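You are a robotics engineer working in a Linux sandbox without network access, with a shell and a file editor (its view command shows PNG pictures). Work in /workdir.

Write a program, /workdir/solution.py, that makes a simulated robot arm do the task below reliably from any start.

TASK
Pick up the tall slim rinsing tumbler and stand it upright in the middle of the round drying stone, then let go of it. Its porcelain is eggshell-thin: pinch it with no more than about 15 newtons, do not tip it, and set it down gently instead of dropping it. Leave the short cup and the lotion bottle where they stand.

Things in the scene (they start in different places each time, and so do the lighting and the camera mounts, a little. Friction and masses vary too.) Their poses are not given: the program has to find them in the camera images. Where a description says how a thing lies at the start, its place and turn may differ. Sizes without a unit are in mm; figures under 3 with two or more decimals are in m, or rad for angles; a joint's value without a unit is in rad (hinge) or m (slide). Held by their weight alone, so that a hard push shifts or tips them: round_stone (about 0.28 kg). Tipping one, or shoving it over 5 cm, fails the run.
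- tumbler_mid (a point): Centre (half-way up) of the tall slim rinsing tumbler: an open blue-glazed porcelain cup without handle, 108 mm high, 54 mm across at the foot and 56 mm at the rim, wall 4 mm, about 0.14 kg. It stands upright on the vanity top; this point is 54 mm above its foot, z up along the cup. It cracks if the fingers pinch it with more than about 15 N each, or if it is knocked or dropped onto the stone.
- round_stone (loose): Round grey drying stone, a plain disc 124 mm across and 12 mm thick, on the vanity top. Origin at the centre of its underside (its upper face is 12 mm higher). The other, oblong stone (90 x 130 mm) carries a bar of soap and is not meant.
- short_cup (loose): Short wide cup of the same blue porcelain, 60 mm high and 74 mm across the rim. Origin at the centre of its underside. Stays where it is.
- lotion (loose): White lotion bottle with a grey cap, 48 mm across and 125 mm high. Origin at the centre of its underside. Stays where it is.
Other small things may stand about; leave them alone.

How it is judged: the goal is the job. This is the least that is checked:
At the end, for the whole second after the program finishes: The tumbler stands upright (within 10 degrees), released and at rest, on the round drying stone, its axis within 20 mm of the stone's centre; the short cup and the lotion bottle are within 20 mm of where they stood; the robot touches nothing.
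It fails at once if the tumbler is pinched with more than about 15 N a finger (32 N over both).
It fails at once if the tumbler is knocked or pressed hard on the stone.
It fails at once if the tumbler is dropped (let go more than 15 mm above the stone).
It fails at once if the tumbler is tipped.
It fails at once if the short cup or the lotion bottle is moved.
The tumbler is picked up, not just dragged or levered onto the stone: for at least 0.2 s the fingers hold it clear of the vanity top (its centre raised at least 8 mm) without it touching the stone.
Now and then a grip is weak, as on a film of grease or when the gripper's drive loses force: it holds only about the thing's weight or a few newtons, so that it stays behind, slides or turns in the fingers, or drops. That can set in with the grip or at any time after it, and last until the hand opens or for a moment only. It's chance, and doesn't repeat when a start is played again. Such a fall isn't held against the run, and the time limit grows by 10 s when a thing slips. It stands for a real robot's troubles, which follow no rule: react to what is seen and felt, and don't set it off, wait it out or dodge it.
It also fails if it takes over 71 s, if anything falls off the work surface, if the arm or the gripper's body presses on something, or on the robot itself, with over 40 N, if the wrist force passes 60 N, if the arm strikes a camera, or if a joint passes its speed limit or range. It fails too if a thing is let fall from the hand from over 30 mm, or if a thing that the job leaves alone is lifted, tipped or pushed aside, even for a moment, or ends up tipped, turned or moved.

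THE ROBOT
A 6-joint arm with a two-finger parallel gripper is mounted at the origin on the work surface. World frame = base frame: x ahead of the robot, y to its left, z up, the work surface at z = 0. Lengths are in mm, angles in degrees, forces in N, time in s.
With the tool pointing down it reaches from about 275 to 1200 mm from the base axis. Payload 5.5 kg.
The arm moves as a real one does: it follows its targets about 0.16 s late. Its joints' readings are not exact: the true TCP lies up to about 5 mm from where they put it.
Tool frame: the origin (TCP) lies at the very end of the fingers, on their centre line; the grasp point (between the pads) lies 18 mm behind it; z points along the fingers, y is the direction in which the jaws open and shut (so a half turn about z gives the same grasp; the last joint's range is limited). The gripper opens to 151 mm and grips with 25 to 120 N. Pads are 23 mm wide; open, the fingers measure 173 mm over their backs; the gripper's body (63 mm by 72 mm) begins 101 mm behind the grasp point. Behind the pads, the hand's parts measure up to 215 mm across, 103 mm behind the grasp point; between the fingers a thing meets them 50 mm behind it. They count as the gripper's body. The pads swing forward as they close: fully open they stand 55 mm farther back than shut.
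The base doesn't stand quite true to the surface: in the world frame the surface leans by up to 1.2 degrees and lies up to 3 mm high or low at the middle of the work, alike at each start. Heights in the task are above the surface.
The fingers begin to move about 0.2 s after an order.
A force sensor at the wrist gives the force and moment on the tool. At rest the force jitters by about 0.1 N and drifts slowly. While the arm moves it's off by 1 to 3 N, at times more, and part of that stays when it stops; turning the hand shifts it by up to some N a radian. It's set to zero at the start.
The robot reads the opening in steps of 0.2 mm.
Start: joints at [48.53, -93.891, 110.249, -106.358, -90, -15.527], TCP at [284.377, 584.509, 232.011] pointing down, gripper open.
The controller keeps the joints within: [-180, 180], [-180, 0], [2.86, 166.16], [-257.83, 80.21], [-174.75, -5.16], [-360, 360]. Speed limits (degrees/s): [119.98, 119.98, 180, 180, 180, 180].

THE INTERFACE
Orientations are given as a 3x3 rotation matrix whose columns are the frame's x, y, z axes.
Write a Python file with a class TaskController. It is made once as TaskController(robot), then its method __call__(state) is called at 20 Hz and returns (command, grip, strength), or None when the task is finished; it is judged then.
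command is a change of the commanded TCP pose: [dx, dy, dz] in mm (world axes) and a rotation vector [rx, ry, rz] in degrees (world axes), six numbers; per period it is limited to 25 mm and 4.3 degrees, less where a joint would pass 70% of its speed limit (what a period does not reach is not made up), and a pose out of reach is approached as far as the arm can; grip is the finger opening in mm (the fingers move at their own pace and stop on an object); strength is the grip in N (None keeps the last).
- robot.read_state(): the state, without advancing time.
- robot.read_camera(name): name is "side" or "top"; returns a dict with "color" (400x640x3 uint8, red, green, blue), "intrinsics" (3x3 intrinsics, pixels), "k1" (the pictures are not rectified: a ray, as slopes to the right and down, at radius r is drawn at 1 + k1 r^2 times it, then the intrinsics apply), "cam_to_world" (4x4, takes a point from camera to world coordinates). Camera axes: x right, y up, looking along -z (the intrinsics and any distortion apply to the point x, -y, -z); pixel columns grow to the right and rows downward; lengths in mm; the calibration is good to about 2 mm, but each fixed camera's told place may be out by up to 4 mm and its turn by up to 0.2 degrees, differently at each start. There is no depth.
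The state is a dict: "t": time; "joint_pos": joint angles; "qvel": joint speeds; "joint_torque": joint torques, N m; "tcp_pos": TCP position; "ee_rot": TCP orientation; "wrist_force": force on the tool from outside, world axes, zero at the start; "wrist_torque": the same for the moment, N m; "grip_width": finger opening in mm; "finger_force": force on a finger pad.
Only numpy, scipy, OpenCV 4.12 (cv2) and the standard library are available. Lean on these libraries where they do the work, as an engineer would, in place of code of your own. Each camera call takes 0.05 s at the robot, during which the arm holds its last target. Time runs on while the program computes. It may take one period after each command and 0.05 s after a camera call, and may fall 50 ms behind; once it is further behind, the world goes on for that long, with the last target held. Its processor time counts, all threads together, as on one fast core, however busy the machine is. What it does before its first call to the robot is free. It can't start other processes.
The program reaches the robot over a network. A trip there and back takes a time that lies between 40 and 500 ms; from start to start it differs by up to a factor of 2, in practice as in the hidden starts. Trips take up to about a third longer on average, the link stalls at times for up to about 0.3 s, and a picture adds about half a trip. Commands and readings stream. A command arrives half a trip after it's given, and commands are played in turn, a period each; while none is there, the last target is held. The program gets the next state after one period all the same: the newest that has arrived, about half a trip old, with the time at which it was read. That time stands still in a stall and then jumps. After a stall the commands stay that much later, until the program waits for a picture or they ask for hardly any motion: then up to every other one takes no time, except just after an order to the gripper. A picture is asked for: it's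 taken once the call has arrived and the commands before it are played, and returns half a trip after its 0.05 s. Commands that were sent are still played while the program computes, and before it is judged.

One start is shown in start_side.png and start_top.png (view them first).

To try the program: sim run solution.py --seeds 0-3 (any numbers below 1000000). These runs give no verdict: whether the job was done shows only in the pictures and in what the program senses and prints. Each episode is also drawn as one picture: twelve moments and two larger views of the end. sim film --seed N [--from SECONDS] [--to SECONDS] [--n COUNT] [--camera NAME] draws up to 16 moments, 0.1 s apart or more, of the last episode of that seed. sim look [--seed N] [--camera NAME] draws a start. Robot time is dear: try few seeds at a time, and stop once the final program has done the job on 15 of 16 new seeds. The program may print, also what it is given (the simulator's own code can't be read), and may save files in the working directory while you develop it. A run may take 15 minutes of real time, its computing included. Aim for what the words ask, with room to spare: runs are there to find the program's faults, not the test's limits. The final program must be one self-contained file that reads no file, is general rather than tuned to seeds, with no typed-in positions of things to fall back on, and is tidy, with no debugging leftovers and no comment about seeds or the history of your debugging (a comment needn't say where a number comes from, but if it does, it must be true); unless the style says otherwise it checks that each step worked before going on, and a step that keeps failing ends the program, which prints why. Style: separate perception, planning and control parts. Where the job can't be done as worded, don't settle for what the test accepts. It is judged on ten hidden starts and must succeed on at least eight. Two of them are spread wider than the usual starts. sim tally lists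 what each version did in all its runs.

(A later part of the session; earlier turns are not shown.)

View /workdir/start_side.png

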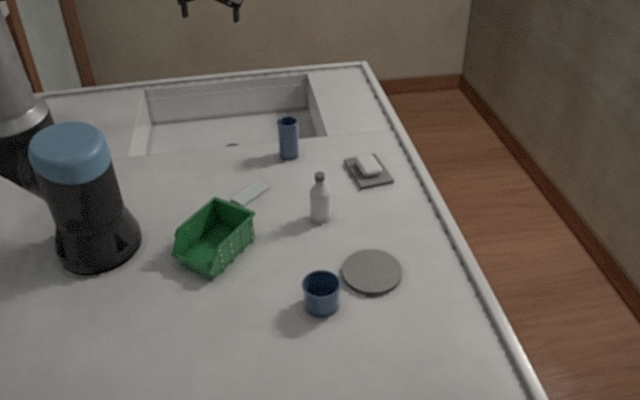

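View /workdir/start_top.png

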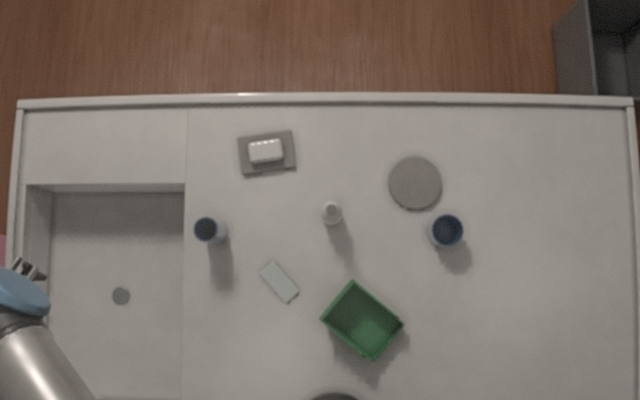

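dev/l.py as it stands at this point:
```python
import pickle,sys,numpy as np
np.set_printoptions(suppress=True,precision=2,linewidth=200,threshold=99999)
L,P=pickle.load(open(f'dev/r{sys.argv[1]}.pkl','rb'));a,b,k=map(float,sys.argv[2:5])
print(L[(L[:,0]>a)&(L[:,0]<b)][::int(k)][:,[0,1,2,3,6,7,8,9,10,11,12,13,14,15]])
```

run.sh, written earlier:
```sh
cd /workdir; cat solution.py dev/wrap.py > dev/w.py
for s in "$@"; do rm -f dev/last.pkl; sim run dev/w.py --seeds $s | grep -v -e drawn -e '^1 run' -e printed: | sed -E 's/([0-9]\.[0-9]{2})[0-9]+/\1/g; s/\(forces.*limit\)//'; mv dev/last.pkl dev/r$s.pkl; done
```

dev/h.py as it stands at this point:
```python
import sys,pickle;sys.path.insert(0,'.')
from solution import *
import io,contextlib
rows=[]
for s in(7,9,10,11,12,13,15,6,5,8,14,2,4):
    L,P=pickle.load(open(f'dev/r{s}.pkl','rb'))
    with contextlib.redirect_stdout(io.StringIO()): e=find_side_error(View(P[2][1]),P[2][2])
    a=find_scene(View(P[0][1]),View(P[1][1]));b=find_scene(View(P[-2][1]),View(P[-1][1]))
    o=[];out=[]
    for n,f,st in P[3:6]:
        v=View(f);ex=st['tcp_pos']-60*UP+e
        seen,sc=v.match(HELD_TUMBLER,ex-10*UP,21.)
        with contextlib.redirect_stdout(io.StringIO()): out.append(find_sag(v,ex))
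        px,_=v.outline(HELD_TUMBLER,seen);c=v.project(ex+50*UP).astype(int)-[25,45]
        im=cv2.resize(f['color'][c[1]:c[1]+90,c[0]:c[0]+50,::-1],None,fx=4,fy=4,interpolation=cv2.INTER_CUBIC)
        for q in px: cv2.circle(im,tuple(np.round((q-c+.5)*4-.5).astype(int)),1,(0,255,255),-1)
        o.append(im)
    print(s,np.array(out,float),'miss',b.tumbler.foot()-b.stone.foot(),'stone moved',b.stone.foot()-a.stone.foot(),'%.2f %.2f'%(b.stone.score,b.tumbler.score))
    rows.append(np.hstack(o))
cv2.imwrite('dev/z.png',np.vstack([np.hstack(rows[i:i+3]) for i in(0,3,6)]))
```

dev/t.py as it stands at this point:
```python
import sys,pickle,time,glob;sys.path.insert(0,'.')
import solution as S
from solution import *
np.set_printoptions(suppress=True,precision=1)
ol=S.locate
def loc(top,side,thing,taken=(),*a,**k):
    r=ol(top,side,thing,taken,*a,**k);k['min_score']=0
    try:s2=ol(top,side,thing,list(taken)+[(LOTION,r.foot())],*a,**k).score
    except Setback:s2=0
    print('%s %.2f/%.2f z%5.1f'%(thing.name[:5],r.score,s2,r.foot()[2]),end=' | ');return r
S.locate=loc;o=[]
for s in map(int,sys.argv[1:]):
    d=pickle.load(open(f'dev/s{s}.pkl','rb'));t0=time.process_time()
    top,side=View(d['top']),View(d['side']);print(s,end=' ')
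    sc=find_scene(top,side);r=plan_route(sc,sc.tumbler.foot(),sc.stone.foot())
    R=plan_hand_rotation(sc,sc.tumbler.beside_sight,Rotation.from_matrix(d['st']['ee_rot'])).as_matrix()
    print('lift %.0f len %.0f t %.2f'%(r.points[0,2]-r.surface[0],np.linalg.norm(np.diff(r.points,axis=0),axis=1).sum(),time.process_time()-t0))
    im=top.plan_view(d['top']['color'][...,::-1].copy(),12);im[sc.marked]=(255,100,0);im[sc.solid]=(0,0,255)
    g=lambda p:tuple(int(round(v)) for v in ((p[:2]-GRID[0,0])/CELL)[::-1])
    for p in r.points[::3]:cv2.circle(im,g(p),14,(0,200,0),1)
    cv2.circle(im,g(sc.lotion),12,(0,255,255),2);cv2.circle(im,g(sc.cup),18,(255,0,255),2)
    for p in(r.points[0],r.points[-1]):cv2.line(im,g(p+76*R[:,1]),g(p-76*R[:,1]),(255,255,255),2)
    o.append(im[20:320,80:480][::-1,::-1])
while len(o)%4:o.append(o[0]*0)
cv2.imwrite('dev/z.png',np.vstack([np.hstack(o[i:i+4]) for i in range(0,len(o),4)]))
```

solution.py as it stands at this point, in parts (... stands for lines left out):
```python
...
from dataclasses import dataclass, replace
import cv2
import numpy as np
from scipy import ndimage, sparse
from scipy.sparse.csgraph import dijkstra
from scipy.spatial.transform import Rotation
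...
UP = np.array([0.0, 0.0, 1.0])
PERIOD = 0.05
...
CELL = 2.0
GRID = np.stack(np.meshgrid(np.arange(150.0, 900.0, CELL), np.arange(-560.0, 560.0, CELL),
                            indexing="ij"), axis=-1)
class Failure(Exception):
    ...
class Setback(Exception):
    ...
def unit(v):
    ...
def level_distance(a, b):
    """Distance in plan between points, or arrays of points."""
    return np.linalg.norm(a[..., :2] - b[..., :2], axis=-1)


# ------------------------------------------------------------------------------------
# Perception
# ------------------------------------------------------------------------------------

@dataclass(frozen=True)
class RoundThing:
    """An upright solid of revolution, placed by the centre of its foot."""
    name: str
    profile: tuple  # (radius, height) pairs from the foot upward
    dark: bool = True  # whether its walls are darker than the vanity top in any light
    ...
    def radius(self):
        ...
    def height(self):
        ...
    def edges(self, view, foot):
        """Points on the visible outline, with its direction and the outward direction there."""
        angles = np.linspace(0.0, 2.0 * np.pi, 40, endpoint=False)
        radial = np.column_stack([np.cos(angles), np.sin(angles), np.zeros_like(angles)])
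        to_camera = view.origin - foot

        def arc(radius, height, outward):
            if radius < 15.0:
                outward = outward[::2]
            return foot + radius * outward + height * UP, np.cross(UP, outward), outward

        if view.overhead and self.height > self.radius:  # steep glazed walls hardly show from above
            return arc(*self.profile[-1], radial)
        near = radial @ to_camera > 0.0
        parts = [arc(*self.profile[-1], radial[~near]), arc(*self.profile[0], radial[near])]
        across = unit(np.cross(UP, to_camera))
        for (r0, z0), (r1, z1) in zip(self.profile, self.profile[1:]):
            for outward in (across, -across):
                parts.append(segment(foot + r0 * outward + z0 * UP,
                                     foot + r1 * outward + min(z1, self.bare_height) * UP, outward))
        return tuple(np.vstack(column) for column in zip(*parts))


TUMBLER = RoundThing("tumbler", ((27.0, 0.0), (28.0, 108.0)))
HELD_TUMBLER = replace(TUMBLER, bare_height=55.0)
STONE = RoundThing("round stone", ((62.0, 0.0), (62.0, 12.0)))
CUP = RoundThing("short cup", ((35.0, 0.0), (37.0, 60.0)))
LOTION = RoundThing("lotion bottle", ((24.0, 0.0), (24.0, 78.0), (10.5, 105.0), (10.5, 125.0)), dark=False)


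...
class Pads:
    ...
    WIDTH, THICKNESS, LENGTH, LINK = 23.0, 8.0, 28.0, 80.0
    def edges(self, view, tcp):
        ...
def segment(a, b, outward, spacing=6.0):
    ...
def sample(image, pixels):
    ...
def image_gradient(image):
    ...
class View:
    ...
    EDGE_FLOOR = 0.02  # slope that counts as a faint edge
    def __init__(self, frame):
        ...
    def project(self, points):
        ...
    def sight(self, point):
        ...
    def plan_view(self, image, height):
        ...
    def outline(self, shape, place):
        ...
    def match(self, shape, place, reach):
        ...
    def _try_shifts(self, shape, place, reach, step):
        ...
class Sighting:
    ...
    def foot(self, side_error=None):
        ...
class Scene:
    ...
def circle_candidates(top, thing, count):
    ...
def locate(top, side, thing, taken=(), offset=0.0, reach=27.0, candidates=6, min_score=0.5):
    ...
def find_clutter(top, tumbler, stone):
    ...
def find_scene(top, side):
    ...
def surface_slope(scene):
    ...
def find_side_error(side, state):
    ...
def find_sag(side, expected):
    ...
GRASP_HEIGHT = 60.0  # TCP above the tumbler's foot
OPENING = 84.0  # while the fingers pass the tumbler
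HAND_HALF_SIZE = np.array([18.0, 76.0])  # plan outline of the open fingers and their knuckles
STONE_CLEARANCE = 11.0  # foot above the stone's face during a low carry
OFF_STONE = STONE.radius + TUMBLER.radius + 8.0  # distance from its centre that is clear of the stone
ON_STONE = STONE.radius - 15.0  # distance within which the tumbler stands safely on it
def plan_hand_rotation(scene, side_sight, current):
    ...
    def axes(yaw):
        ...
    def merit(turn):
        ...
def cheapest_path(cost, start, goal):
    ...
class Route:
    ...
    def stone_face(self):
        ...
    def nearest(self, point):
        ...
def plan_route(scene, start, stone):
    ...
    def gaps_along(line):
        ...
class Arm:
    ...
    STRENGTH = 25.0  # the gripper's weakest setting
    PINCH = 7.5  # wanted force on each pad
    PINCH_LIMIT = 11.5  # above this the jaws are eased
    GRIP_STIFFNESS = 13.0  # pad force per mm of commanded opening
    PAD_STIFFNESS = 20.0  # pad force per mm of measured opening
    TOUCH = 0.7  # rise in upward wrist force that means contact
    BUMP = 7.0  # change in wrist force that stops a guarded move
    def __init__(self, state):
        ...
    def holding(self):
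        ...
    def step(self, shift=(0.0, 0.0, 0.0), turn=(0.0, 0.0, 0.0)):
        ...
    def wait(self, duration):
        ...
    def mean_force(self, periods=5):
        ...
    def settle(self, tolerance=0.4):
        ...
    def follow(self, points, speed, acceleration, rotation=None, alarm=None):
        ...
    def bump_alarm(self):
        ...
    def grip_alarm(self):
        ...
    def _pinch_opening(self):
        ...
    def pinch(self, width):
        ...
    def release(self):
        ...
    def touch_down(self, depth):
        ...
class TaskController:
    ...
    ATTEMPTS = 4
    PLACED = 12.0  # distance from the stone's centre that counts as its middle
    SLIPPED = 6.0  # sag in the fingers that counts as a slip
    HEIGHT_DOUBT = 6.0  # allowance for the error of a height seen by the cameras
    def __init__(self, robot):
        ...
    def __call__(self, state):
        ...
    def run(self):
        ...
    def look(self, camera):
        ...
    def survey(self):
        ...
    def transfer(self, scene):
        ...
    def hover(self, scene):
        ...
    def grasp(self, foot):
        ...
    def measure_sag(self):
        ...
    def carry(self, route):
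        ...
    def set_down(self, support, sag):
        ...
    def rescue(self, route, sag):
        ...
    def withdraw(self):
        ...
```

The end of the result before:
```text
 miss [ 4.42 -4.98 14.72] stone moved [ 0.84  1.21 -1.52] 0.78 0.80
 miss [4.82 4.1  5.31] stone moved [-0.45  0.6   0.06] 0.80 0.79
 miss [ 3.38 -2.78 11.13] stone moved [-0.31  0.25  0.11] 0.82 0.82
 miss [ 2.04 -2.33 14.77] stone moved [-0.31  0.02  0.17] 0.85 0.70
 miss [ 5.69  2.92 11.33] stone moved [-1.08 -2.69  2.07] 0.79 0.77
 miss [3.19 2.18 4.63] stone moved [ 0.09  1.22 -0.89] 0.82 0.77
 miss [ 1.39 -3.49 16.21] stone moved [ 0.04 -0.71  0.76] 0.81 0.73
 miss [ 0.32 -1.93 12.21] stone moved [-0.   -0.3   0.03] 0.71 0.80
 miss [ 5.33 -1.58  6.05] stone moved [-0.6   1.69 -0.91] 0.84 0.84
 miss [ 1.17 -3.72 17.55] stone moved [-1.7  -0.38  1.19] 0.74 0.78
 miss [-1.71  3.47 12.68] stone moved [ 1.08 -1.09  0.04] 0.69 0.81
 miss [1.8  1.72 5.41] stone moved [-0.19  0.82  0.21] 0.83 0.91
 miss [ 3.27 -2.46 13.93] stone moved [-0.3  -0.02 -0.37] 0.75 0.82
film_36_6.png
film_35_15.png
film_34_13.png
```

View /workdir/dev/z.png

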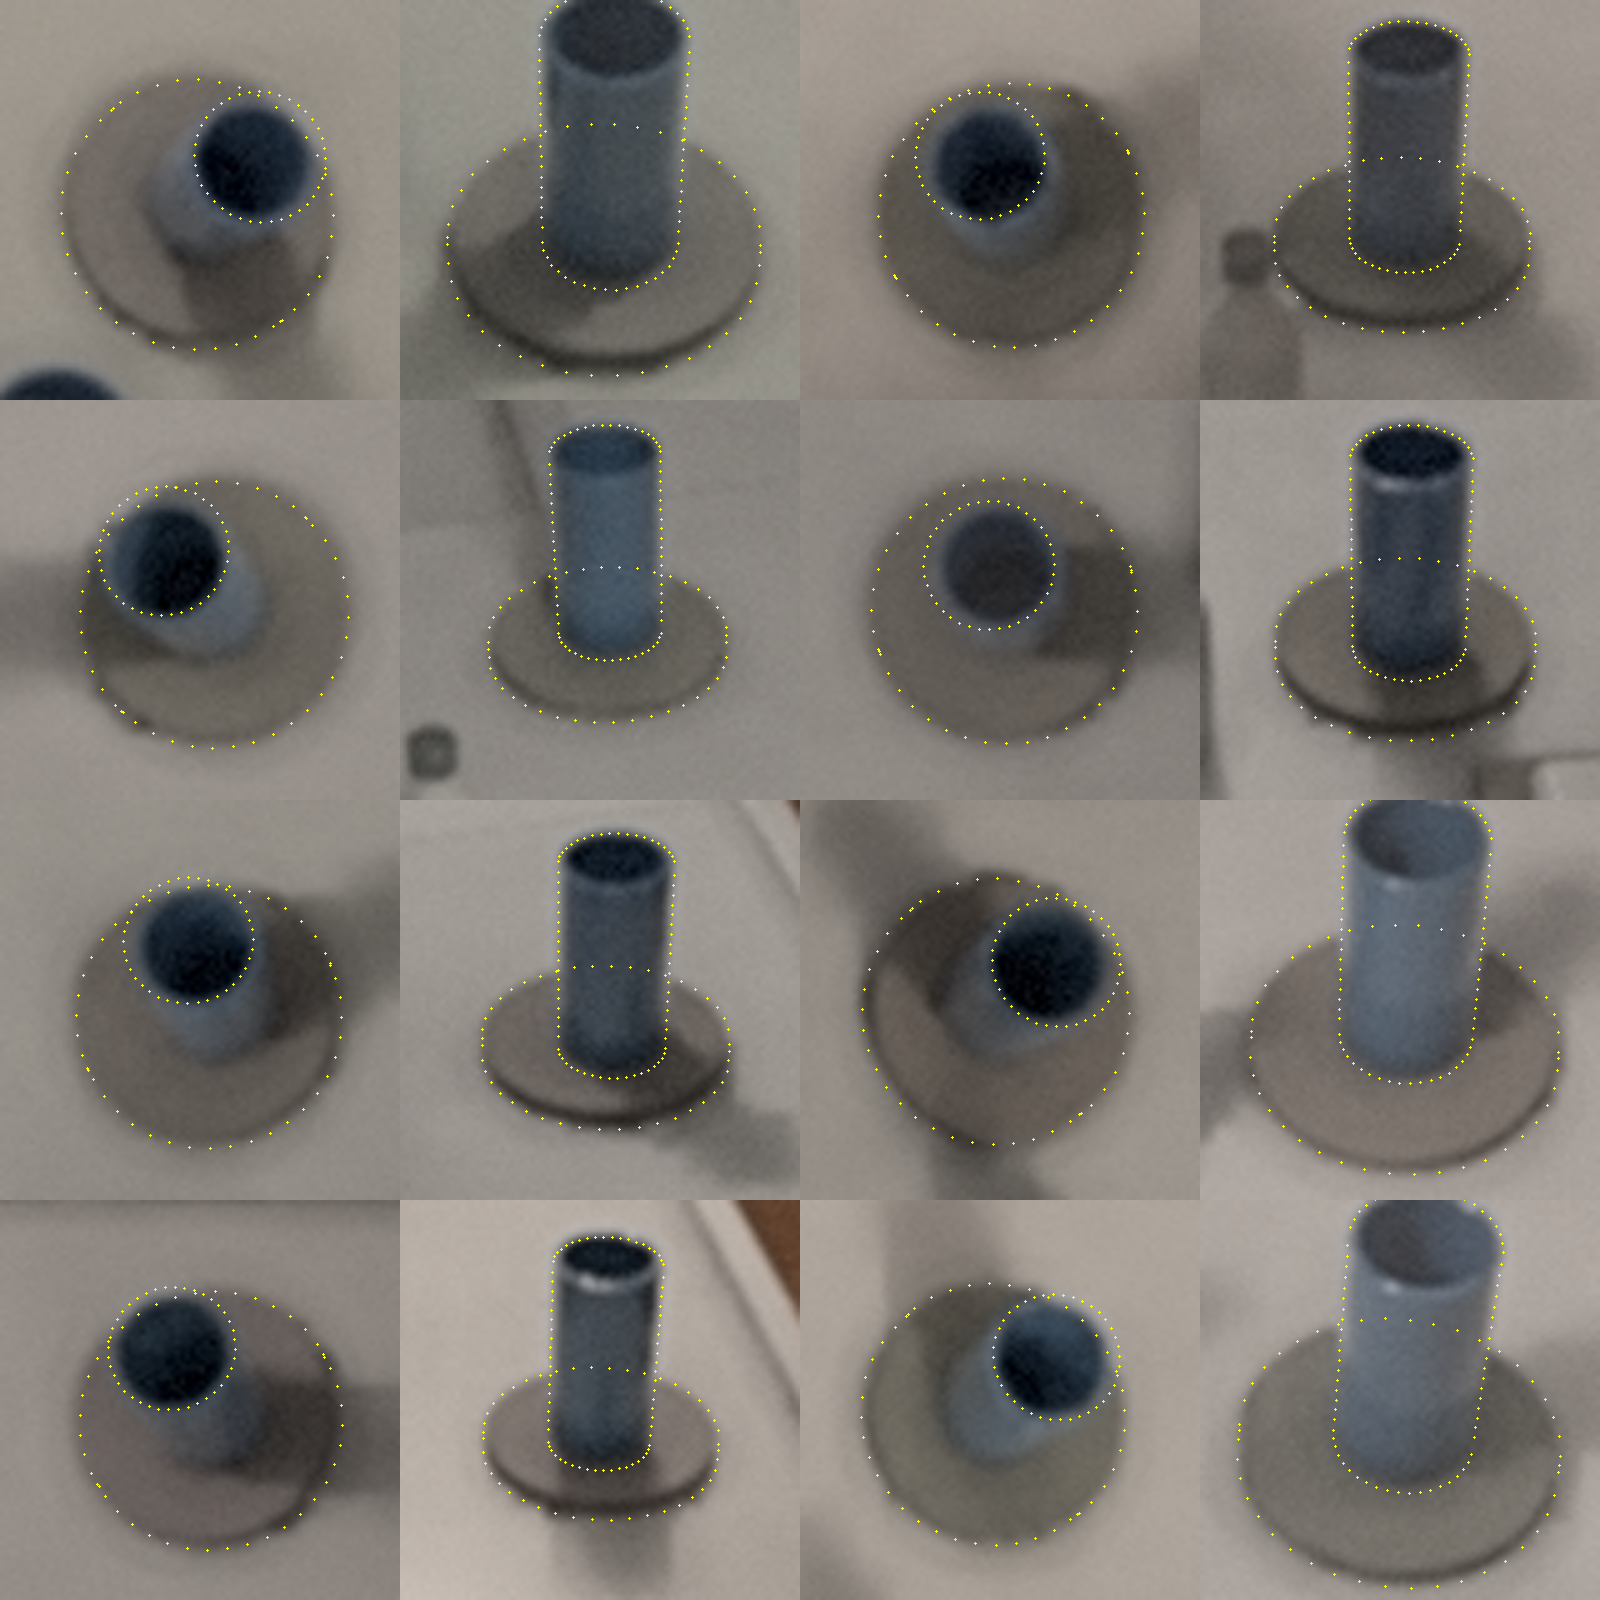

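```bash
cd /workdir; python3 - <<'E'
s=open('solution.py').read()
s=s.replace('''            return arc(*self.profile[-1], radial)
''','''            return arc(self.profile[-1][0] - 0.5 * self.wall, self.height, radial)
''')
s=s.replace('''    dark: bool = True  # whether''','''    wall: float = 0.0  # thickness of an open rim, which shades from light to dark in the top view
    dark: bool = True  # whether''')
s=s.replace("(28.0, 108.0)))","(28.0, 108.0)), wall=4.0)")
s=s.replace("if view.overhead and self.height > self.radius:  # steep glazed walls hardly show from above","if view.overhead and self.height > self.radius:  # glossy walls hardly show from above")
open('solution.py','w').write(s)
E
python3 dev/h.py | cut -d']' -f2-;  python3 dev/t.py $(seq 0 15); bash dev/run.sh 20 21 22 23 24 25 26 27 | grep -v -e 'DBG pads' -e 'arrived True' -e carried -e 'touch [0-9]'
```

```text
 miss [ 3.92 -3.49 13.43] stone moved [ 0.84  1.21 -1.52] 0.78 0.90
 miss [2.42 0.3  7.8 ] stone moved [-0.45  0.6   0.06] 0.80 0.90
 miss [ 2.45 -0.5   8.73] stone moved [-0.31  0.25  0.11] 0.82 0.87
 miss [ 1.57 -1.66 13.8 ] stone moved [-0.31  0.02  0.17] 0.85 0.77
 miss [ 4.31  1.41 12.3 ] stone moved [-1.08 -2.69  2.07] 0.79 0.87
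 miss [ 2.5  -0.9   7.03] stone moved [ 0.09  1.22 -0.89] 0.82 0.91
 miss [ 1.23  0.77 12.45] stone moved [ 0.04 -0.71  0.76] 0.81 0.83
 miss [ 0.7  -0.82 11.37] stone moved [-0.   -0.3   0.03] 0.71 0.89
 miss [ 4.18 -3.85  7.6 ] stone moved [-0.6   1.69 -0.91] 0.84 0.92
 miss [ 1.6  -1.99 15.58] stone moved [-1.7  -0.38  1.19] 0.74 0.82
 miss [-2.    3.74 12.51] stone moved [ 1.08 -1.09  0.04] 0.69 0.83
 miss [1.23 1.95 5.3 ] stone moved [-0.19  0.82  0.21] 0.83 0.93
 miss [ 2.37 -1.74 12.92] stone moved [-0.3  -0.02 -0.37] 0.75 0.88
0 round 0.82/0.39 z -2.2 | tumbl 0.94/0.63 z -5.8 | short 0.93/0.36 z -8.4 | lotio 0.82/0.49 z -7.0 | lift 23 len 254 t 0.90
1 round 0.78/0.38 z-13.6 | tumbl 0.94/0.53 z-16.0 | short 0.89/0.36 z-14.0 | lotio 0.68/0.49 z-12.8 | lift 23 len 180 t 0.79
2 round 0.88/0.48 z  3.6 | tumbl 0.95/0.64 z -5.0 | short 0.91/0.46 z -3.9 | lotio 0.78/0.49 z -9.1 | lift 23 len 272 t 0.79
3 round 0.68/0.41 z -2.3 | tumbl 0.91/0.57 z -8.2 | short 0.82/0.49 z -6.8 | lotio 0.68/0.47 z -7.9 | lift 23 len 170 t 0.78
4 round 0.79/0.44 z -4.5 | tumbl 0.95/0.48 z -4.3 | short 0.86/0.37 z -8.6 | lotio 0.63/0.51 z -1.1 | lift 23 len 253 t 0.80
5 round 0.89/0.38 z  2.7 | tumbl 0.94/0.58 z -4.6 | short 0.94/0.42 z -3.2 | lotio 0.75/0.54 z -8.2 | lift 23 len 379 t 0.78
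6 round 0.71/0.36 z -1.5 | tumbl 0.87/0.47 z -3.7 | short 0.92/0.32 z -3.8 | lotio 0.67/0.35 z -5.1 | lift 23 len 277 t 0.79
7 round 0.81/0.39 z -2.5 | tumbl 0.91/0.68 z -2.2 | short 0.85/0.47 z -3.5 | lotio 0.74/0.42 z -2.7 | lift 23 len 514 t 0.84
8 round 0.79/0.41 z-11.9 | tumbl 0.92/0.64 z -8.4 | short 0.91/0.24 z -9.2 | lotio 0.54/0.52 z-25.0 | lift 23 len 262 t 0.87
9 round 0.84/0.40 z  0.3 | tumbl 0.95/0.59 z -2.3 | short 0.92/0.27 z -6.2 | lotio 0.73/0.48 z -4.8 | lift 23 len 152 t 0.84
10 round 0.87/0.39 z  3.6 | tumbl 0.95/0.44 z  4.0 | short 0.88/0.40 z -0.9 | lotio 0.71/0.42 z  1.5 | lift 23 len 408 t 0.85
11 round 0.89/0.37 z -4.0 | tumbl 0.90/0.64 z -1.9 | short 0.93/0.34 z  1.2 | lotio 0.63/0.44 z -5.8 | lift 23 len 268 t 0.87
12 round 0.84/0.37 z -3.5 | tumbl 0.94/0.53 z -2.0 | short 0.75/0.45 z -6.1 | lotio 0.67/0.40 z -5.9 | lift 23 len 161 t 0.85
13 round 0.86/0.37 z -0.7 | tumbl 0.94/0.67 z -5.7 | short 0.91/0.39 z -6.4 | lotio 0.82/0.56 z -5.8 | lift 23 len 316 t 0.80
14 round 0.69/0.47 z-10.6 | tumbl 0.94/0.58 z-11.8 | short 0.86/0.45 z -8.9 | lotio 0.64/0.50 z-10.4 | lift 23 len 538 t 0.82
15 round 0.86/0.42 z -8.4 | tumbl 0.85/0.51 z -6.3 | short 0.80/0.38 z -6.9 | lotio 0.60/0.44 z -9.9 | lift 23 len 129 t 0.84
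seed 20: ran (29.15 s, 0.98 s of it while the program computed)
  peaks : {'wrist_N': 4.28, 'joint_speed': 0.48}
    DBG start [476.64 -14.15  -7.3 ] stone [628.65  52.34  -6.14] lift [ 0.  0. 23.] t 3.4
    DBG sag 2.29 1.43 0.58
    DBG sag 2.59 2.01 0.63
    DBG sag 2.85 0.67 0.65
    DBG touch error 1.56 tcp [628.65  52.34  66.62]
    DBG release 22.4 [-0.91 -0.09  1.37] 8.47
    Done: the tumbler stands 3.7 mm from the stone's centre.
    peak pad 8.5
seed 21: ran (32.58 s, 0.95 s of it while the program computed)
  peaks : {'wrist_N': 4.73, 'joint_speed': 0.4}
    DBG start [494.13 300.64 -11.2 ] stone [615.41  55.67 -10.45] lift [ 0.  0. 23.] t 2.87
    DBG sag 0.73 0.09 0.63
    DBG sag 1.83 2.23 0.75
    DBG sag 5.32 2.25 0.73
    DBG touch error -0.54 tcp [615.41  55.67  59.61]
    DBG release 25.82 [0.03 0.2  0.83] 7.87
    Done: the tumbler stands 4.0 mm from the stone's centre.
    peak pad 8.0
seed 22: ran (40.47 s, 1.0 s of it while the program computed)
  peaks : {'wrist_N': 3.42, 'joint_speed': 0.47}
    DBG start [414.84 308.3   -7.5 ] stone [ 614.15 -279.44   -6.25] lift [ 0.  0. 23.] t 2.7
    DBG sag -0.35 -0.47 0.72
    DBG sag 0.78 1.60 0.57
    DBG sag 3.14 0.68 0.56
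    DBG touch error -0.96 tcp [ 614.15 -279.44   61.39]
    DBG release 33.11 [ 0.22 -0.4   0.23] 9.12
    Done: the tumbler stands 6.6 mm from the stone's centre.
    peak pad 9.1
seed 23: ran (31.43 s, 0.97 s of it while the program computed)
  peaks : {'wrist_N': 4.59, 'joint_speed': 0.44}
    DBG start [508.82  68.58  -6.29] stone [643.89 106.    -4.87] lift [ 0.  0. 23.] t 3.25
    DBG sag 3.90 -1.12 0.74
    DBG sag 1.76 -1.21 0.70
    DBG sag 4.61 -2.64 0.74
    DBG touch error 0.98 tcp [643.89 106.    67.22]
    DBG release 24.9 [-0.75  0.34  1.87] 8.96
    Done: the tumbler stands 3.6 mm from the stone's centre.
    peak pad 9.0
seed 24: ran (27.97 s, 0.96 s of it while the program computed)
  peaks : {'wrist_N': 4.72, 'joint_speed': 0.45}
    DBG start [507.63  54.69 -15.5 ] stone [617.25 131.6  -10.  ] lift [ 0.  0. 23.] t 3.24
    DBG sag 0.05 0.15 0.76
    DBG sag -0.64 -0.29 0.73
    DBG sag 1.47 0.35 0.74
    DBG touch error 1.16 tcp [617.25 131.6   58.13]
    DBG release 21.55 [ 0.   -0.3   0.63] 8.45
    Done: the tumbler stands 3.2 mm from the stone's centre.
    peak pad 8.5
seed 25: ran (31.53 s, 0.93 s of it while the program computed)
  peaks : {'wrist_N': 5.0, 'joint_speed': 0.47}
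    DBG start [465.55 100.27  -7.81] stone [ 632.42 -260.4   -12.07] lift [ 0.  0. 23.] t 3.25
    DBG sag 2.08 0.12 0.75
    DBG sag 3.16 0.13 0.68
    DBG sag 2.20 -4.17 0.67
    DBG touch error 3.75 tcp [ 632.42 -260.4    62.81]
    DBG release 24.32 [-0.12  0.28  1.25] 8.56
    Done: the tumbler stands 1.7 mm from the stone's centre.
    peak pad 8.6
seed 26: ran (32.71 s, 0.95 s of it while the program computed)
  peaks : {'wrist_N': 6.01, 'joint_speed': 0.6}
    DBG start [ 405.3  -169.98  -11.11] stone [632.53  34.93  -5.72] lift [ 0.  0. 23.] t 3.83
    DBG sag 1.70 -0.07 0.73
    DBG sag 2.07 0.29 0.60
    DBG sag 2.67 1.29 0.68
    DBG touch error 0.56 tcp [632.53  34.93  64.23]
    DBG release 25.58 [-0.57 -0.05  1.94] 8.73
    Done: the tumbler stands 0.5 mm from the stone's centre.
    peak pad 8.8
seed 27: ran (33.79 s, 0.96 s of it while the program computed)
  peaks : {'wrist_N': 4.94, 'joint_speed': 0.45}
    DBG start [ 574.29 -124.89   -8.29] stone [586.57  33.59  -6.23] lift [ 0.  0. 23.] t 3.81
    DBG sag 1.18 -1.01 0.72
    DBG sag 1.80 -0.46 0.67
    DBG sag 4.06 -2.00 0.73
    DBG touch error 1.39 tcp [586.57  33.59  65.23]
    DBG release 26.82 [ 0.29  0.06 -0.03] 10.15
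    Done: the tumbler stands 1.3 mm from the stone's centre.
    peak pad 10.3
```

```bash
cd /workdir; python3 - <<'E'
import pickle;from solution import *
for s in (7,27,22,23):
    L,P=pickle.load(open(f'dev/r{s}.pkl','rb'));f=L[L[:,9]>3];print(s,f[::20,9].round(1))
o=[]
for s in (8,4,15,14):
    d=pickle.load(open(f'dev/s{s}.pkl','rb'));top,side=View(d['top']),View(d['side']);sc=find_scene(top,side)
    off=sc.stone.beside-sc.stone.above;tk=[(STONE,sc.stone.foot()),(TUMBLER,sc.tumbler.foot()),(CUP,sc.cup)]
    a=locate(top,side,LOTION,tk,off,9,40,0);b=locate(top,side,LOTION,tk+[(LOTION,a.foot())],off,9,40,0);r=[]
    for g in(a,b):
      for v,n,p in((top,'top',g.above),(side,'side',g.beside)):
        px,_=v.outline(LOTION,p);c=px.mean(0).astype(int)-35;print(s,n,v.match(LOTION,p,1.5)[1])
        im=cv2.resize(d[n]['color'][c[1]:c[1]+70,c[0]:c[0]+70,::-1],(350,350),interpolation=cv2.INTER_CUBIC)
        for q in px: cv2.circle(im,tuple(np.round((q-c+.5)*5-.5).astype(int)),1,(0,255,255),-1)
        r.append(im)
    o.append(np.hstack(r))
cv2.imwrite('dev/z.png',np.vstack(o))
E
cat > dev/fault.py <<'E'

_B2=TaskController
class TaskController(_B2):
    on=None;t0=None;used=False
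    def transfer(s,scene):
        s.sc=scene;yield from super().transfer(scene)
    def __call__(s,st):
        c=super().__call__(st)
        if c is None:return c
        if not s.used and st['finger_force']>5 and st['tcp_pos'][2]>s.sc.tumbler.foot(s.side_error)[2]+60+FZ and level_distance(st['tcp_pos'],s.sc.stone.foot())<FD:
            s.used=s.on=True;s.t0=st['t'];print('FAULT',st['t'])
        if s.on and (c[1]>70 or st['t']>s.t0+FT): s.on=False
        return (c[0],c[1]+FO,c[2]) if s.on else c
E
cat > dev/fr.sh <<'E'
cd /workdir; (cat solution.py dev/wrap.py dev/fault.py; echo "FZ,FD,FO,FT=$2,$3,$4,$5") > dev/w.py
echo "== $@"; sim run dev/w.py --seeds $1 | grep -v -e '^1 run' -e printed: -e 'DBG pads' | sed -E 's/([0-9]\.[0-9]{2})[0-9]+/\1/g; s/\(forces.*limit\)//'; mv dev/last.pkl dev/rf$1.pkl
E
bash dev/fr.sh 0 3 999 0.62 99; bash dev/fr.sh 10 15 220 1.2 99;  bash dev/fr.sh 13 15 200 1.5 0.25; bash dev/fr.sh 4 15 85 1.2 99
```

View /workdir/dev/z.png

```text
7 [3.3 9.5 9.6 9.6 9.6 9.6 9.6 9.6 9.6 9.6 9.6 9.6 9.6 9.6 9.6 9.6 9.7]
27 [ 3.4  9.7 10.   9.9  9.9 10.  10.  10.  10.  10.  10.  10.  10.2]
22 [3.6 8.9 9.  9.  9.  9.  9.  9.  9.  9.  9.  9.  9.  9.  9.  9.  9.  9.
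 9.  9.  9. ]
23 [3.4 8.7 8.8 8.8 8.8 8.8 8.8 8.8 8.8 8.8 8.8 8.8 9. ]
8 top 0.5602265326324154
8 side 0.5273125309494076
8 top 0.7141746366864212
8 side 0.371862200485272
4 top 0.918892144553015
4 side 0.43173534430047833
4 top 0.6299838954619308
4 side 0.4074338713752007
15 top 0.5845205012315565
15 side 0.6065002223105613
15 top 0.3218697139995926
15 side 0.592715202839996
14 top 0.634769318874725
14 side 0.6388461474974605
14 top 0.6375683862296992
14 side 0.3911111487747273
== 0 3 999 0.62 99
seed 0: ran (69.11 s, 1.53 s of it while the program computed)
  peaks : {'wrist_N': 5.47, 'joint_speed': 0.39}
    DBG start [514.93 286.59 -10.6 ] stone [634.07  70.38  -6.83] lift [ 0.  0. 23.] t 2.95
    FAULT 11.29
    DBG sag -0.26 -0.69 0.77
    DBG arrived True 11.85 7.45 0.97 [-0.56 -0.15 -0.78]
    DBG carried -0.26 False 11.85
    DBG touch 0.29 6.01 12.0
    DBG touch 0.25 5.80 12.0
    DBG touch 0.20 5.56 12.0
    DBG touch 0.21 5.34 12.0
    DBG touch 0.13 5.13 12.0
    DBG touch 0.33 4.74 12.0
    DBG touch 0.57 4.52 12.0
    DBG touch 0.04 4.38 12.0
    DBG touch 0.16 4.18 12.0
    DBG touch 0.16 3.94 12.0
    DBG touch 0.49 3.71 12.0
    DBG sag -2.49 -0.65 0.87
    DBG sag -8.98 -1.72 0.78
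    Attempt 1: the tumbler slipped in the fingers.
    DBG release 32.93 [-0.6  -0.05  0.43] 0.06
    DBG start [513.73 286.19 -10.33] stone [634.07  70.38  -6.83] lift [ 0.  0. 23.] t 40.15
    DBG sag 0.09 -0.39 0.77
    DBG arrived True 49.4 7.56 7.64 [-0.49 -0.14 -0.86]
    DBG sag 0.14 0.18 0.78
    DBG arrived True 52.22 7.56 7.65 [-0.54  0.4  -1.18]
    DBG sag 4.32 1.22 0.69
    DBG arrived True 54.39 7.56 7.65 [-0.46  0.21 -0.96]
    DBG carried 4.32 True 54.39
    DBG touch 1.23 1.28 12.0
    DBG touch error -0.39 tcp [634.07  70.38  60.85]
    DBG release 62.25 [-0.08  0.35  0.19] 7.78
    Done: the tumbler stands 2.8 mm from the stone's centre.
    peak pad 7.8
seed 0 drawn, picture: /workdir/pics/film_45_0.png
== 10 15 220 1.2 99
seed 10: ran (52.55 s, 1.55 s of it while the program computed)
  peaks : {'wrist_N': 4.65, 'joint_speed': 0.44}
    DBG start [418.16 194.72  -6.48] stone [615.38 -85.04  -5.74] lift [ 0.  0. 23.] t 3.01
    DBG sag 1.07 -1.10 0.76
    DBG arrived True 12.36 7.78 7.91 [ 0.2  -0.23 -1.59]
    FAULT 15.34
    DBG sag 13.52 -0.82 0.69
    DBG arrived False 16.45 7.78 0.18 [-0.13 -0.16  0.44]
    DBG carried 13.52 False 16.45
    Attempt 1: the tumbler slipped in the fingers.
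    DBG release 16.45 [-0.13 -0.16  0.44] 0.18
    DBG start [541.43  41.62  -6.57] stone [614.74 -84.5   -6.55] lift [ 0.  0. 23.] t 24.51
    DBG sag 1.14 -0.79 0.71
    DBG arrived True 34.7 7.80 7.99 [ 0.12 -0.18 -1.82]
    DBG sag 1.48 -0.99 0.72
    DBG arrived True 36.35 7.80 8.00 [ 0.1  -0.45 -1.68]
    DBG sag 3.71 1.36 0.65
    DBG arrived True 38.51 7.80 8.00 [-0.17 -0.25 -1.7 ]
    DBG carried 3.71 True 38.51
    DBG touch 1.56 3.07 12.0
    DBG touch error 0.78 tcp [614.74 -84.5   65.17]
    DBG release 45.41 [ 0.42 -0.31 -0.1 ] 8.06
    Done: the tumbler stands 1.0 mm from the stone's centre.
    peak pad 8.1
seed 10 drawn, picture: /workdir/pics/film_46_10.png
== 13 15 200 1.5 0.25
seed 13: stopped at 71.00 s: out of time (71.0 s, 0.53 s of it while the program computed)
  peaks : {'wrist_N': 25.43, 'joint_speed': 0.42}
    DBG start [383.03 277.46 -13.23] stone [554.4   52.03  -7.89] lift [ 0.  0. 23.] t 2.94
    DBG sag -0.56 -0.98 0.73
    DBG arrived True 12.82 8.22 8.33 [ 0.39  0.15 -1.22]
    FAULT 15.1
    DBG sag 15.29 1.66 0.80
    DBG arrived False 16.41 8.22 15.03 [-0.31 -0.21  0.32]
    DBG carried 15.29 False 16.41
    DBG sag 15.30 1.96 0.79
    DBG sag 13.81 2.00 0.81
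    DBG sag 13.81 2.00 0.81
    DBG sag 13.81 2.00 0.81
seed 13 drawn, picture: /workdir/pics/film_47_13.png
== 4 15 85 1.2 99
seed 4: ran (51.33 s, 1.43 s of it while the program computed)
  peaks : {'wrist_N': 5.14, 'joint_speed': 0.44}
    DBG start [496.99 109.99  -8.47] stone [ 591.51 -106.75   -8.01] lift [ 0.  0. 23.] t 3.35
    DBG sag 0.65 -0.21 0.71
    DBG arrived True 13.72 8.83 8.96 [ 0.16 -0.09 -1.45]
    DBG sag 0.21 1.06 0.71
    DBG arrived True 16.52 8.83 8.96 [ 0.31 -0.4  -1.6 ]
    FAULT 17.62
    DBG sag -15.14 -7.97 0.70
    DBG arrived False 18.63 8.83 0.0 [ 0.15 -0.11  0.14]
    DBG carried -15.14 False 18.63
    Attempt 1: the tumbler slipped in the fingers.
    DBG release 18.63 [ 0.15 -0.11  0.14] 0.0
    DBG start [595.1  -71.38   2.33] stone [ 590.63 -107.23   -7.22] lift [ 0.  0. 11.] t 27.33
    DBG sag 2.44 -0.39 0.74
    DBG arrived True 36.18 7.88 7.98 [ 0.27  0.01 -1.69]
    DBG sag 1.79 0.76 0.66
    DBG arrived True 37.72 7.88 7.98 [ 0.51  0.05 -1.75]
    DBG carried 1.79 True 37.72
    DBG touch 2.58 4.44 12.0
    DBG touch error 0.23 tcp [ 590.63 -107.23   62.3 ]
    DBG release 44.00 [0.09 0.07 0.81] 8.11
    Done: the tumbler stands 2.5 mm from the stone's centre.
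    peak pad 9.0
seed 4 drawn, picture: /workdir/pics/film_48_4.png
```

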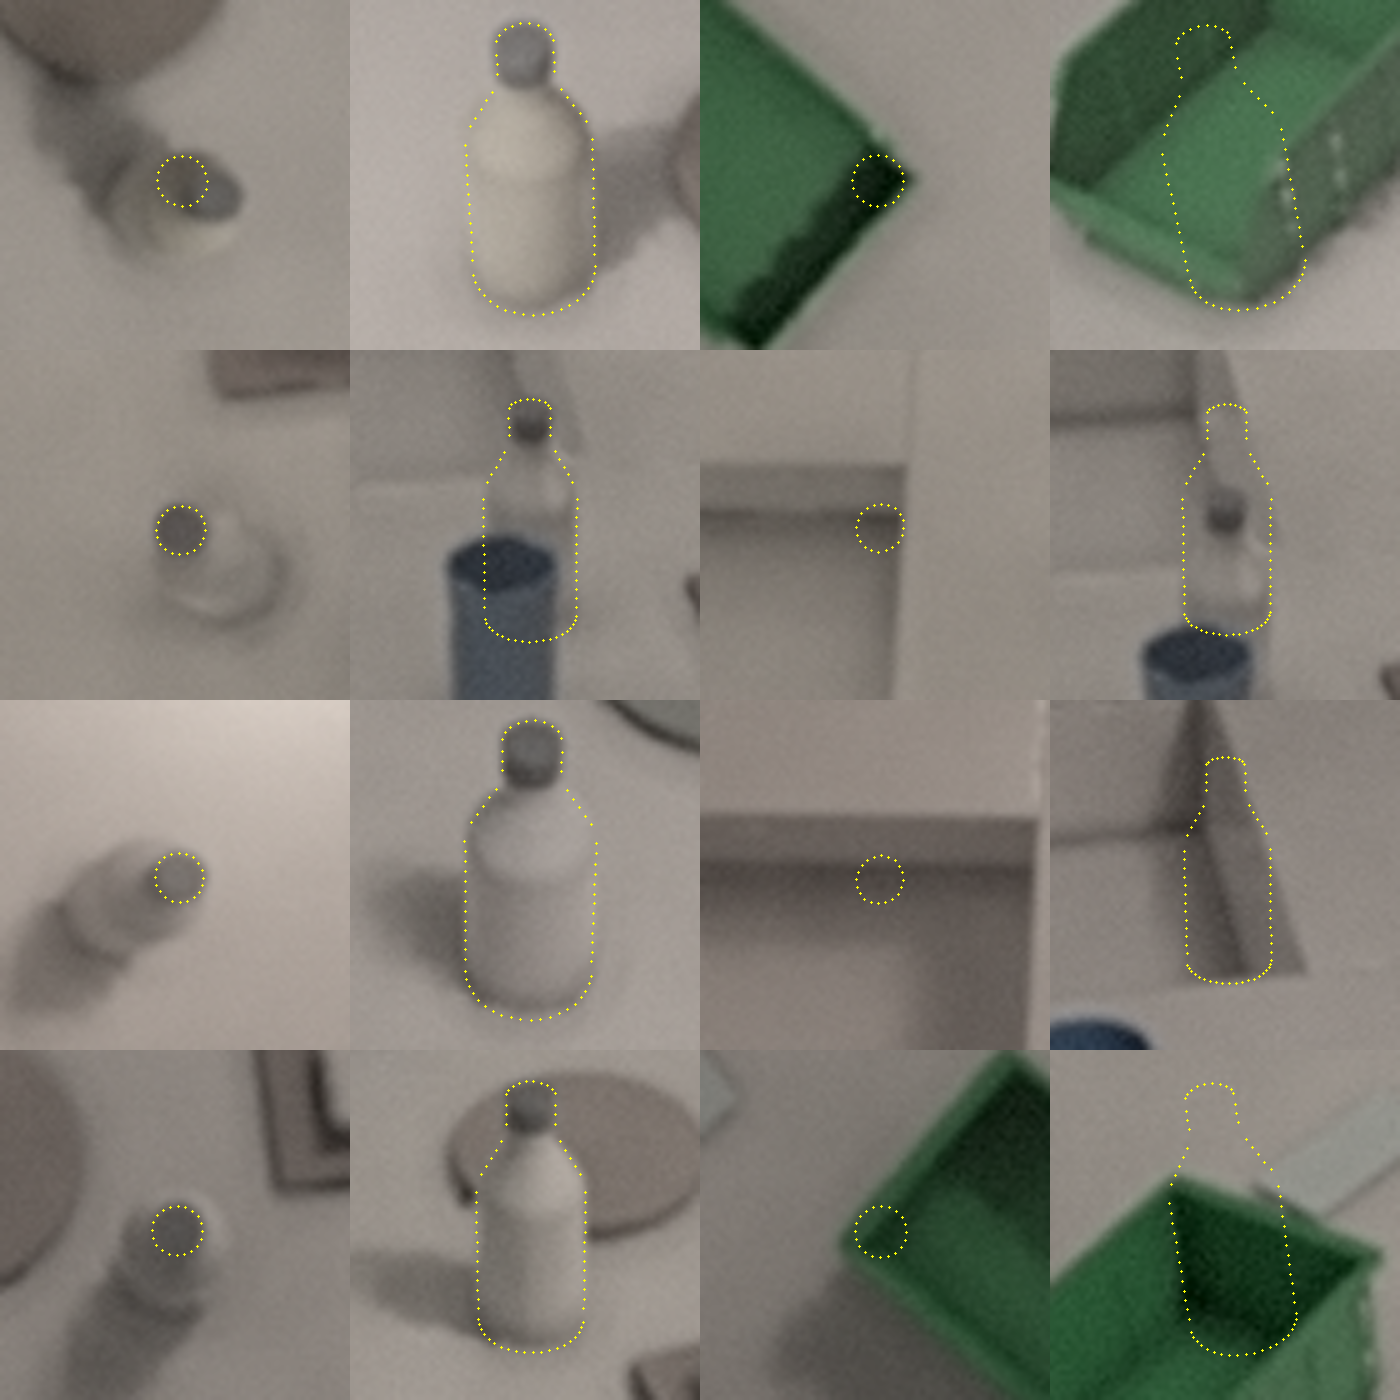

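```bash
cd /workdir; python3 dev/l.py f13 15 19 2;python3 dev/l.py f13 19 45 20; python3 dev/l.py f4 17.5 19 2; sim film --seed 13 --from 15 --to 17 --n 6 --camera side
```

```text
[[ 15.03 467.47 237.93  70.1   70.24  55.89  56.09   8.33   0.39  -0.31  -1.93   0.01  -0.02   0.  ]
 [ 15.1  471.46 233.47  70.15  70.21  55.89  56.09   8.33  -0.63  -0.5   -1.44   0.02  -0.04   0.02]
 [ 15.22 477.69 225.05  70.16  70.19  55.89  56.09   8.34  -0.03  -0.62  -1.18   0.03  -0.05  -0.  ]
 [ 15.34 482.54 215.01  70.21  70.17  55.89  56.09   8.34   0.34   0.15  -0.62   0.03  -0.06   0.01]
 [ 15.42 484.14 208.59  70.12  70.15  55.89  56.09   8.34   0.83   0.63  -0.91   0.01  -0.05   0.  ]
 [ 15.53 485.42 198.25  70.15  70.14  55.89  56.09   8.33   0.24  -0.16  -1.91   0.03  -0.04   0.01]
 [ 15.63 485.79 189.3   70.15  70.12  55.89  56.09   8.33   0.15  -0.77  -2.56   0.01  -0.03   0.  ]
 [ 15.74 485.9  179.55  70.12  70.12  55.89  56.94   0.     0.22  -0.29  -0.23  -0.02   0.01   0.01]
 [ 15.83 486.09 171.3   70.2   70.12  55.89  57.46   0.23  -0.57  -0.14   0.52   0.06   0.19  -0.01]
 [ 15.94 486.1  161.55  70.19  70.12  55.89  57.46   0.07  -0.29   0.23  -0.29   0.03   0.05   0.  ]
 [ 16.04 486.43 152.66  70.39  70.12  56.42  56.26  14.82   0.7   -0.22   0.03   0.04  -0.03   0.01]
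 [ 16.14 486.58 144.42  70.26  70.12  56.44  56.26  15.07   0.71   0.84   2.92   0.6    0.08   0.  ]
 [ 16.23 487.04 138.49  70.23  70.12  56.44  56.26  14.86   0.77  -0.85  -0.8    0.03  -0.17  -0.01]
 [ 16.3  487.32 135.95  70.22  70.12  56.44  56.26  15.2   -0.71   1.07   2.68   0.51   0.2    0.01]
 [ 16.42 487.49 134.25  70.19  69.74  56.44  56.26  15.04  -0.31  -0.21   0.32   0.05   0.02   0.02]
 [ 17.42 487.63 133.66  70.01  68.62  56.44  56.43  10.02  -1.5    0.13   5.38   0.08   0.72   0.03]
 [ 17.52 487.74 133.64  70.05  68.42  56.44  56.43  10.03  -1.6    0.19   5.63   0.07   0.75   0.02]
 [ 17.62 487.71 133.64  69.99  68.42  56.44  56.43  10.02  -1.58   0.06   5.65   0.06   0.75   0.02]
 [ 17.65 487.75 133.66  70.03  68.42  56.44  56.43  10.06  -1.94   0.13   6.63   0.07   0.85   0.02]
 [ 17.8  488.26 133.64  69.8   68.42  56.44  56.6   10.55  -5.46  -0.27  20.01   0.16   2.37   0.04]
 [ 17.93 488.58 133.6   69.73  68.42  56.44  56.6   10.64  -6.86  -0.02  23.39   0.19   2.84   0.05]
 [ 18.01 488.58 133.61  69.69  68.42  56.44  56.6   10.7   -7.62  -0.01  24.8    0.17   3.18   0.05]
 [ 18.06 488.64 133.62  69.71  68.42  56.44  56.6   10.58  -6.59  -0.01  23.45   0.16   2.75   0.02]
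 [ 18.21 488.64 133.6   69.7   68.42  56.44  56.6   10.61  -7.02   0.04  23.79   0.18   2.91   0.04]
 [ 18.32 488.61 133.59  69.68  68.42  56.44  56.6   10.61  -7.1    0.06  23.88   0.17   2.9    0.04]
 [ 18.42 488.6  133.58  69.66  68.42  56.44  56.6   10.61  -7.04  -0.01  23.92   0.18   2.92   0.05]
 [ 18.49 488.65 133.6   69.71  68.42  56.44  56.6   10.61  -7.07   0.06  23.89   0.18   2.9    0.05]
 [ 18.62 488.64 133.63  69.7   68.42  56.44  56.6   10.61  -7.04  -0.01  23.81   0.17   2.91   0.04]
 [ 18.71 488.67 133.62  69.73  68.42  56.44  56.6   10.61  -7.07   0.04  23.9    0.18   2.92   0.04]
 [ 18.8  488.6  133.59  69.69  68.42  56.44  56.6   10.61  -7.08  -0.01  23.87   0.18   2.91   0.05]
 [ 18.88 488.64 133.62  69.72  68.42  56.44  56.6   10.61  -7.07   0.05  23.86   0.18   2.92   0.05]]
[[ 19.01 488.67 133.59  69.72  68.42  56.44  56.6   10.61  -7.14   0.03  23.88   0.18   2.91   0.04]
 [ 20.   488.65 133.6   69.7   68.42  56.44  56.6   10.61  -7.07  -0.1   23.9    0.18   2.9    0.05]
 [ 21.02 488.63 133.61  69.67  68.42  56.44  56.6   10.62  -7.06  -0.03  23.85   0.18   2.91   0.05]
 [ 22.02 488.64 133.6   69.71  68.42  56.44  56.6   10.62  -7.02   0.01  23.83   0.19   2.91   0.05]
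 [ 22.98 488.65 133.57  69.7   68.42  56.44  56.6   10.62  -7.03   0.02  23.9    0.17   2.91   0.04]
 [ 23.99 488.6  133.61  69.67  68.42  56.44  56.6   10.62  -7.07   0.03  23.83   0.18   2.9    0.05]
 [ 25.02 488.65 133.58  69.71  68.42  56.44  56.6   10.62  -7.04   0.05  23.87   0.18   2.91   0.05]
 [ 26.02 488.53 133.62  69.64  68.42  56.44  56.6   10.62  -7.01   0.02  23.9    0.17   2.91   0.05]
 [ 26.89 488.65 133.59  69.72  68.42  56.44  56.6   10.62  -7.08  -0.02  23.86   0.18   2.91   0.05]
 [ 28.02 488.66 133.61  69.7   68.42  56.44  56.6   10.62  -7.05   0.03  23.91   0.19   2.92   0.06]
 [ 29.02 488.64 133.63  69.71  68.42  56.44  56.6   10.62  -7.02   0.02  23.91   0.17   2.91   0.06]
 [ 30.02 488.62 133.6   69.7   68.42  56.44  56.6   10.62  -7.01   0.08  23.93   0.16   2.91   0.05]
 [ 31.01 488.66 133.6   69.72  68.42  56.44  56.6   10.62  -7.     0.    23.85   0.17   2.91   0.05]
 [ 32.4  488.6  133.61  69.67  68.42  56.44  56.6   10.62  -6.99  -0.03  23.89   0.18   2.91   0.04]
 [ 33.41 488.61 133.61  69.7   68.42  56.44  56.6   10.62  -7.03  -0.04  23.89   0.17   2.91   0.05]
 [ 34.42 488.6  133.61  69.67  68.42  56.44  56.6   10.62  -7.09  -0.06  23.78   0.18   2.9    0.05]
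 [ 35.43 488.64 133.61  69.7   68.42  56.44  56.6   10.62  -6.97   0.09  23.85   0.18   2.9    0.05]
 [ 36.31 488.62 133.59  69.69  68.42  56.44  56.6   10.62  -7.     0.05  23.9    0.17   2.91   0.05]
 [ 37.42 488.64 133.62  69.71  68.42  56.44  56.6   10.62  -6.99   0.01  23.86   0.18   2.91   0.04]
 [ 38.42 488.65 133.6   69.72  68.42  56.44  56.6   10.62  -7.04  -0.05  23.76   0.18   2.89   0.04]
 [ 39.37 488.62 133.6   69.68  68.42  56.44  56.6   10.62  -7.13   0.09  23.82   0.18   2.91   0.05]
 [ 40.42 488.62 133.61  69.67  68.42  56.44  56.6   10.62  -7.01  -0.    23.81   0.19   2.91   0.04]
 [ 41.42 488.64 133.61  69.69  68.42  56.44  56.6   10.62  -7.05   0.04  23.86   0.17   2.91   0.04]
 [ 42.43 488.6  133.61  69.65  68.42  56.44  56.6   10.62  -6.97   0.05  23.89   0.16   2.9    0.05]
 [ 43.43 488.63 133.61  69.68  68.42  56.44  56.6   10.62  -6.93   0.01  23.88   0.18   2.9    0.05]
 [ 44.43 488.6  133.6   69.68  68.42  56.44  56.6   10.62  -6.94  -0.05  23.95   0.17   2.92   0.05]]
[[ 17.51 593.88 -17.9   73.25  73.04  54.38  54.55   8.97   0.35   0.99  -1.5    0.1   -0.     0.01]
 [ 17.62 593.86 -25.29  73.17  72.95  54.38  54.55   8.97   0.14  -0.35  -1.7    0.05  -0.     0.  ]
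 [ 17.73 593.94 -33.53  73.15  72.86  54.38  54.55   8.97   1.18   0.63  -1.57  -0.01  -0.02   0.01]
 [ 17.83 593.92 -43.    73.02  72.77  54.38  54.55   8.97  -0.31  -0.75  -1.12  -0.01  -0.01  -0.  ]
 [ 17.91 593.94 -49.72  72.98  72.68  54.38  54.55   8.97  -0.03   1.1   -2.2   -0.01  -0.01  -0.01]
 [ 18.03 593.96 -60.91  72.86  72.59  54.38  54.55   8.96   0.21  -0.48  -0.94  -0.02   0.    -0.  ]
 [ 18.12 594.04 -69.22  72.86  72.56  54.38  55.58   0.21   0.18   0.5    0.67   0.15   0.17  -0.01]
 [ 18.18 594.04 -74.45  72.82  72.56  54.38  55.58   0.13   0.08  -0.29  -0.07   0.07   0.09   0.01]
 [ 18.33 594.01 -87.76  72.69  72.56  54.38  55.58   0.31   0.16  -0.59  -0.58  -0.     0.17   0.  ]
 [ 18.43 593.73 -94.34  72.67  72.56  54.38  55.58   0.    -0.07  -0.93   0.47  -0.15  -0.01  -0.01]
 [ 18.5  593.42 -97.46  72.62  72.56  54.38  55.58   0.    -0.02  -0.49  -0.    -0.11   0.01   0.  ]
 [ 18.63 593.18 -99.31  72.55  72.56  54.63  55.58   0.     0.15  -0.11   0.14  -0.04   0.    -0.  ]]
picture: /workdir/pics/part_1_13.png
```

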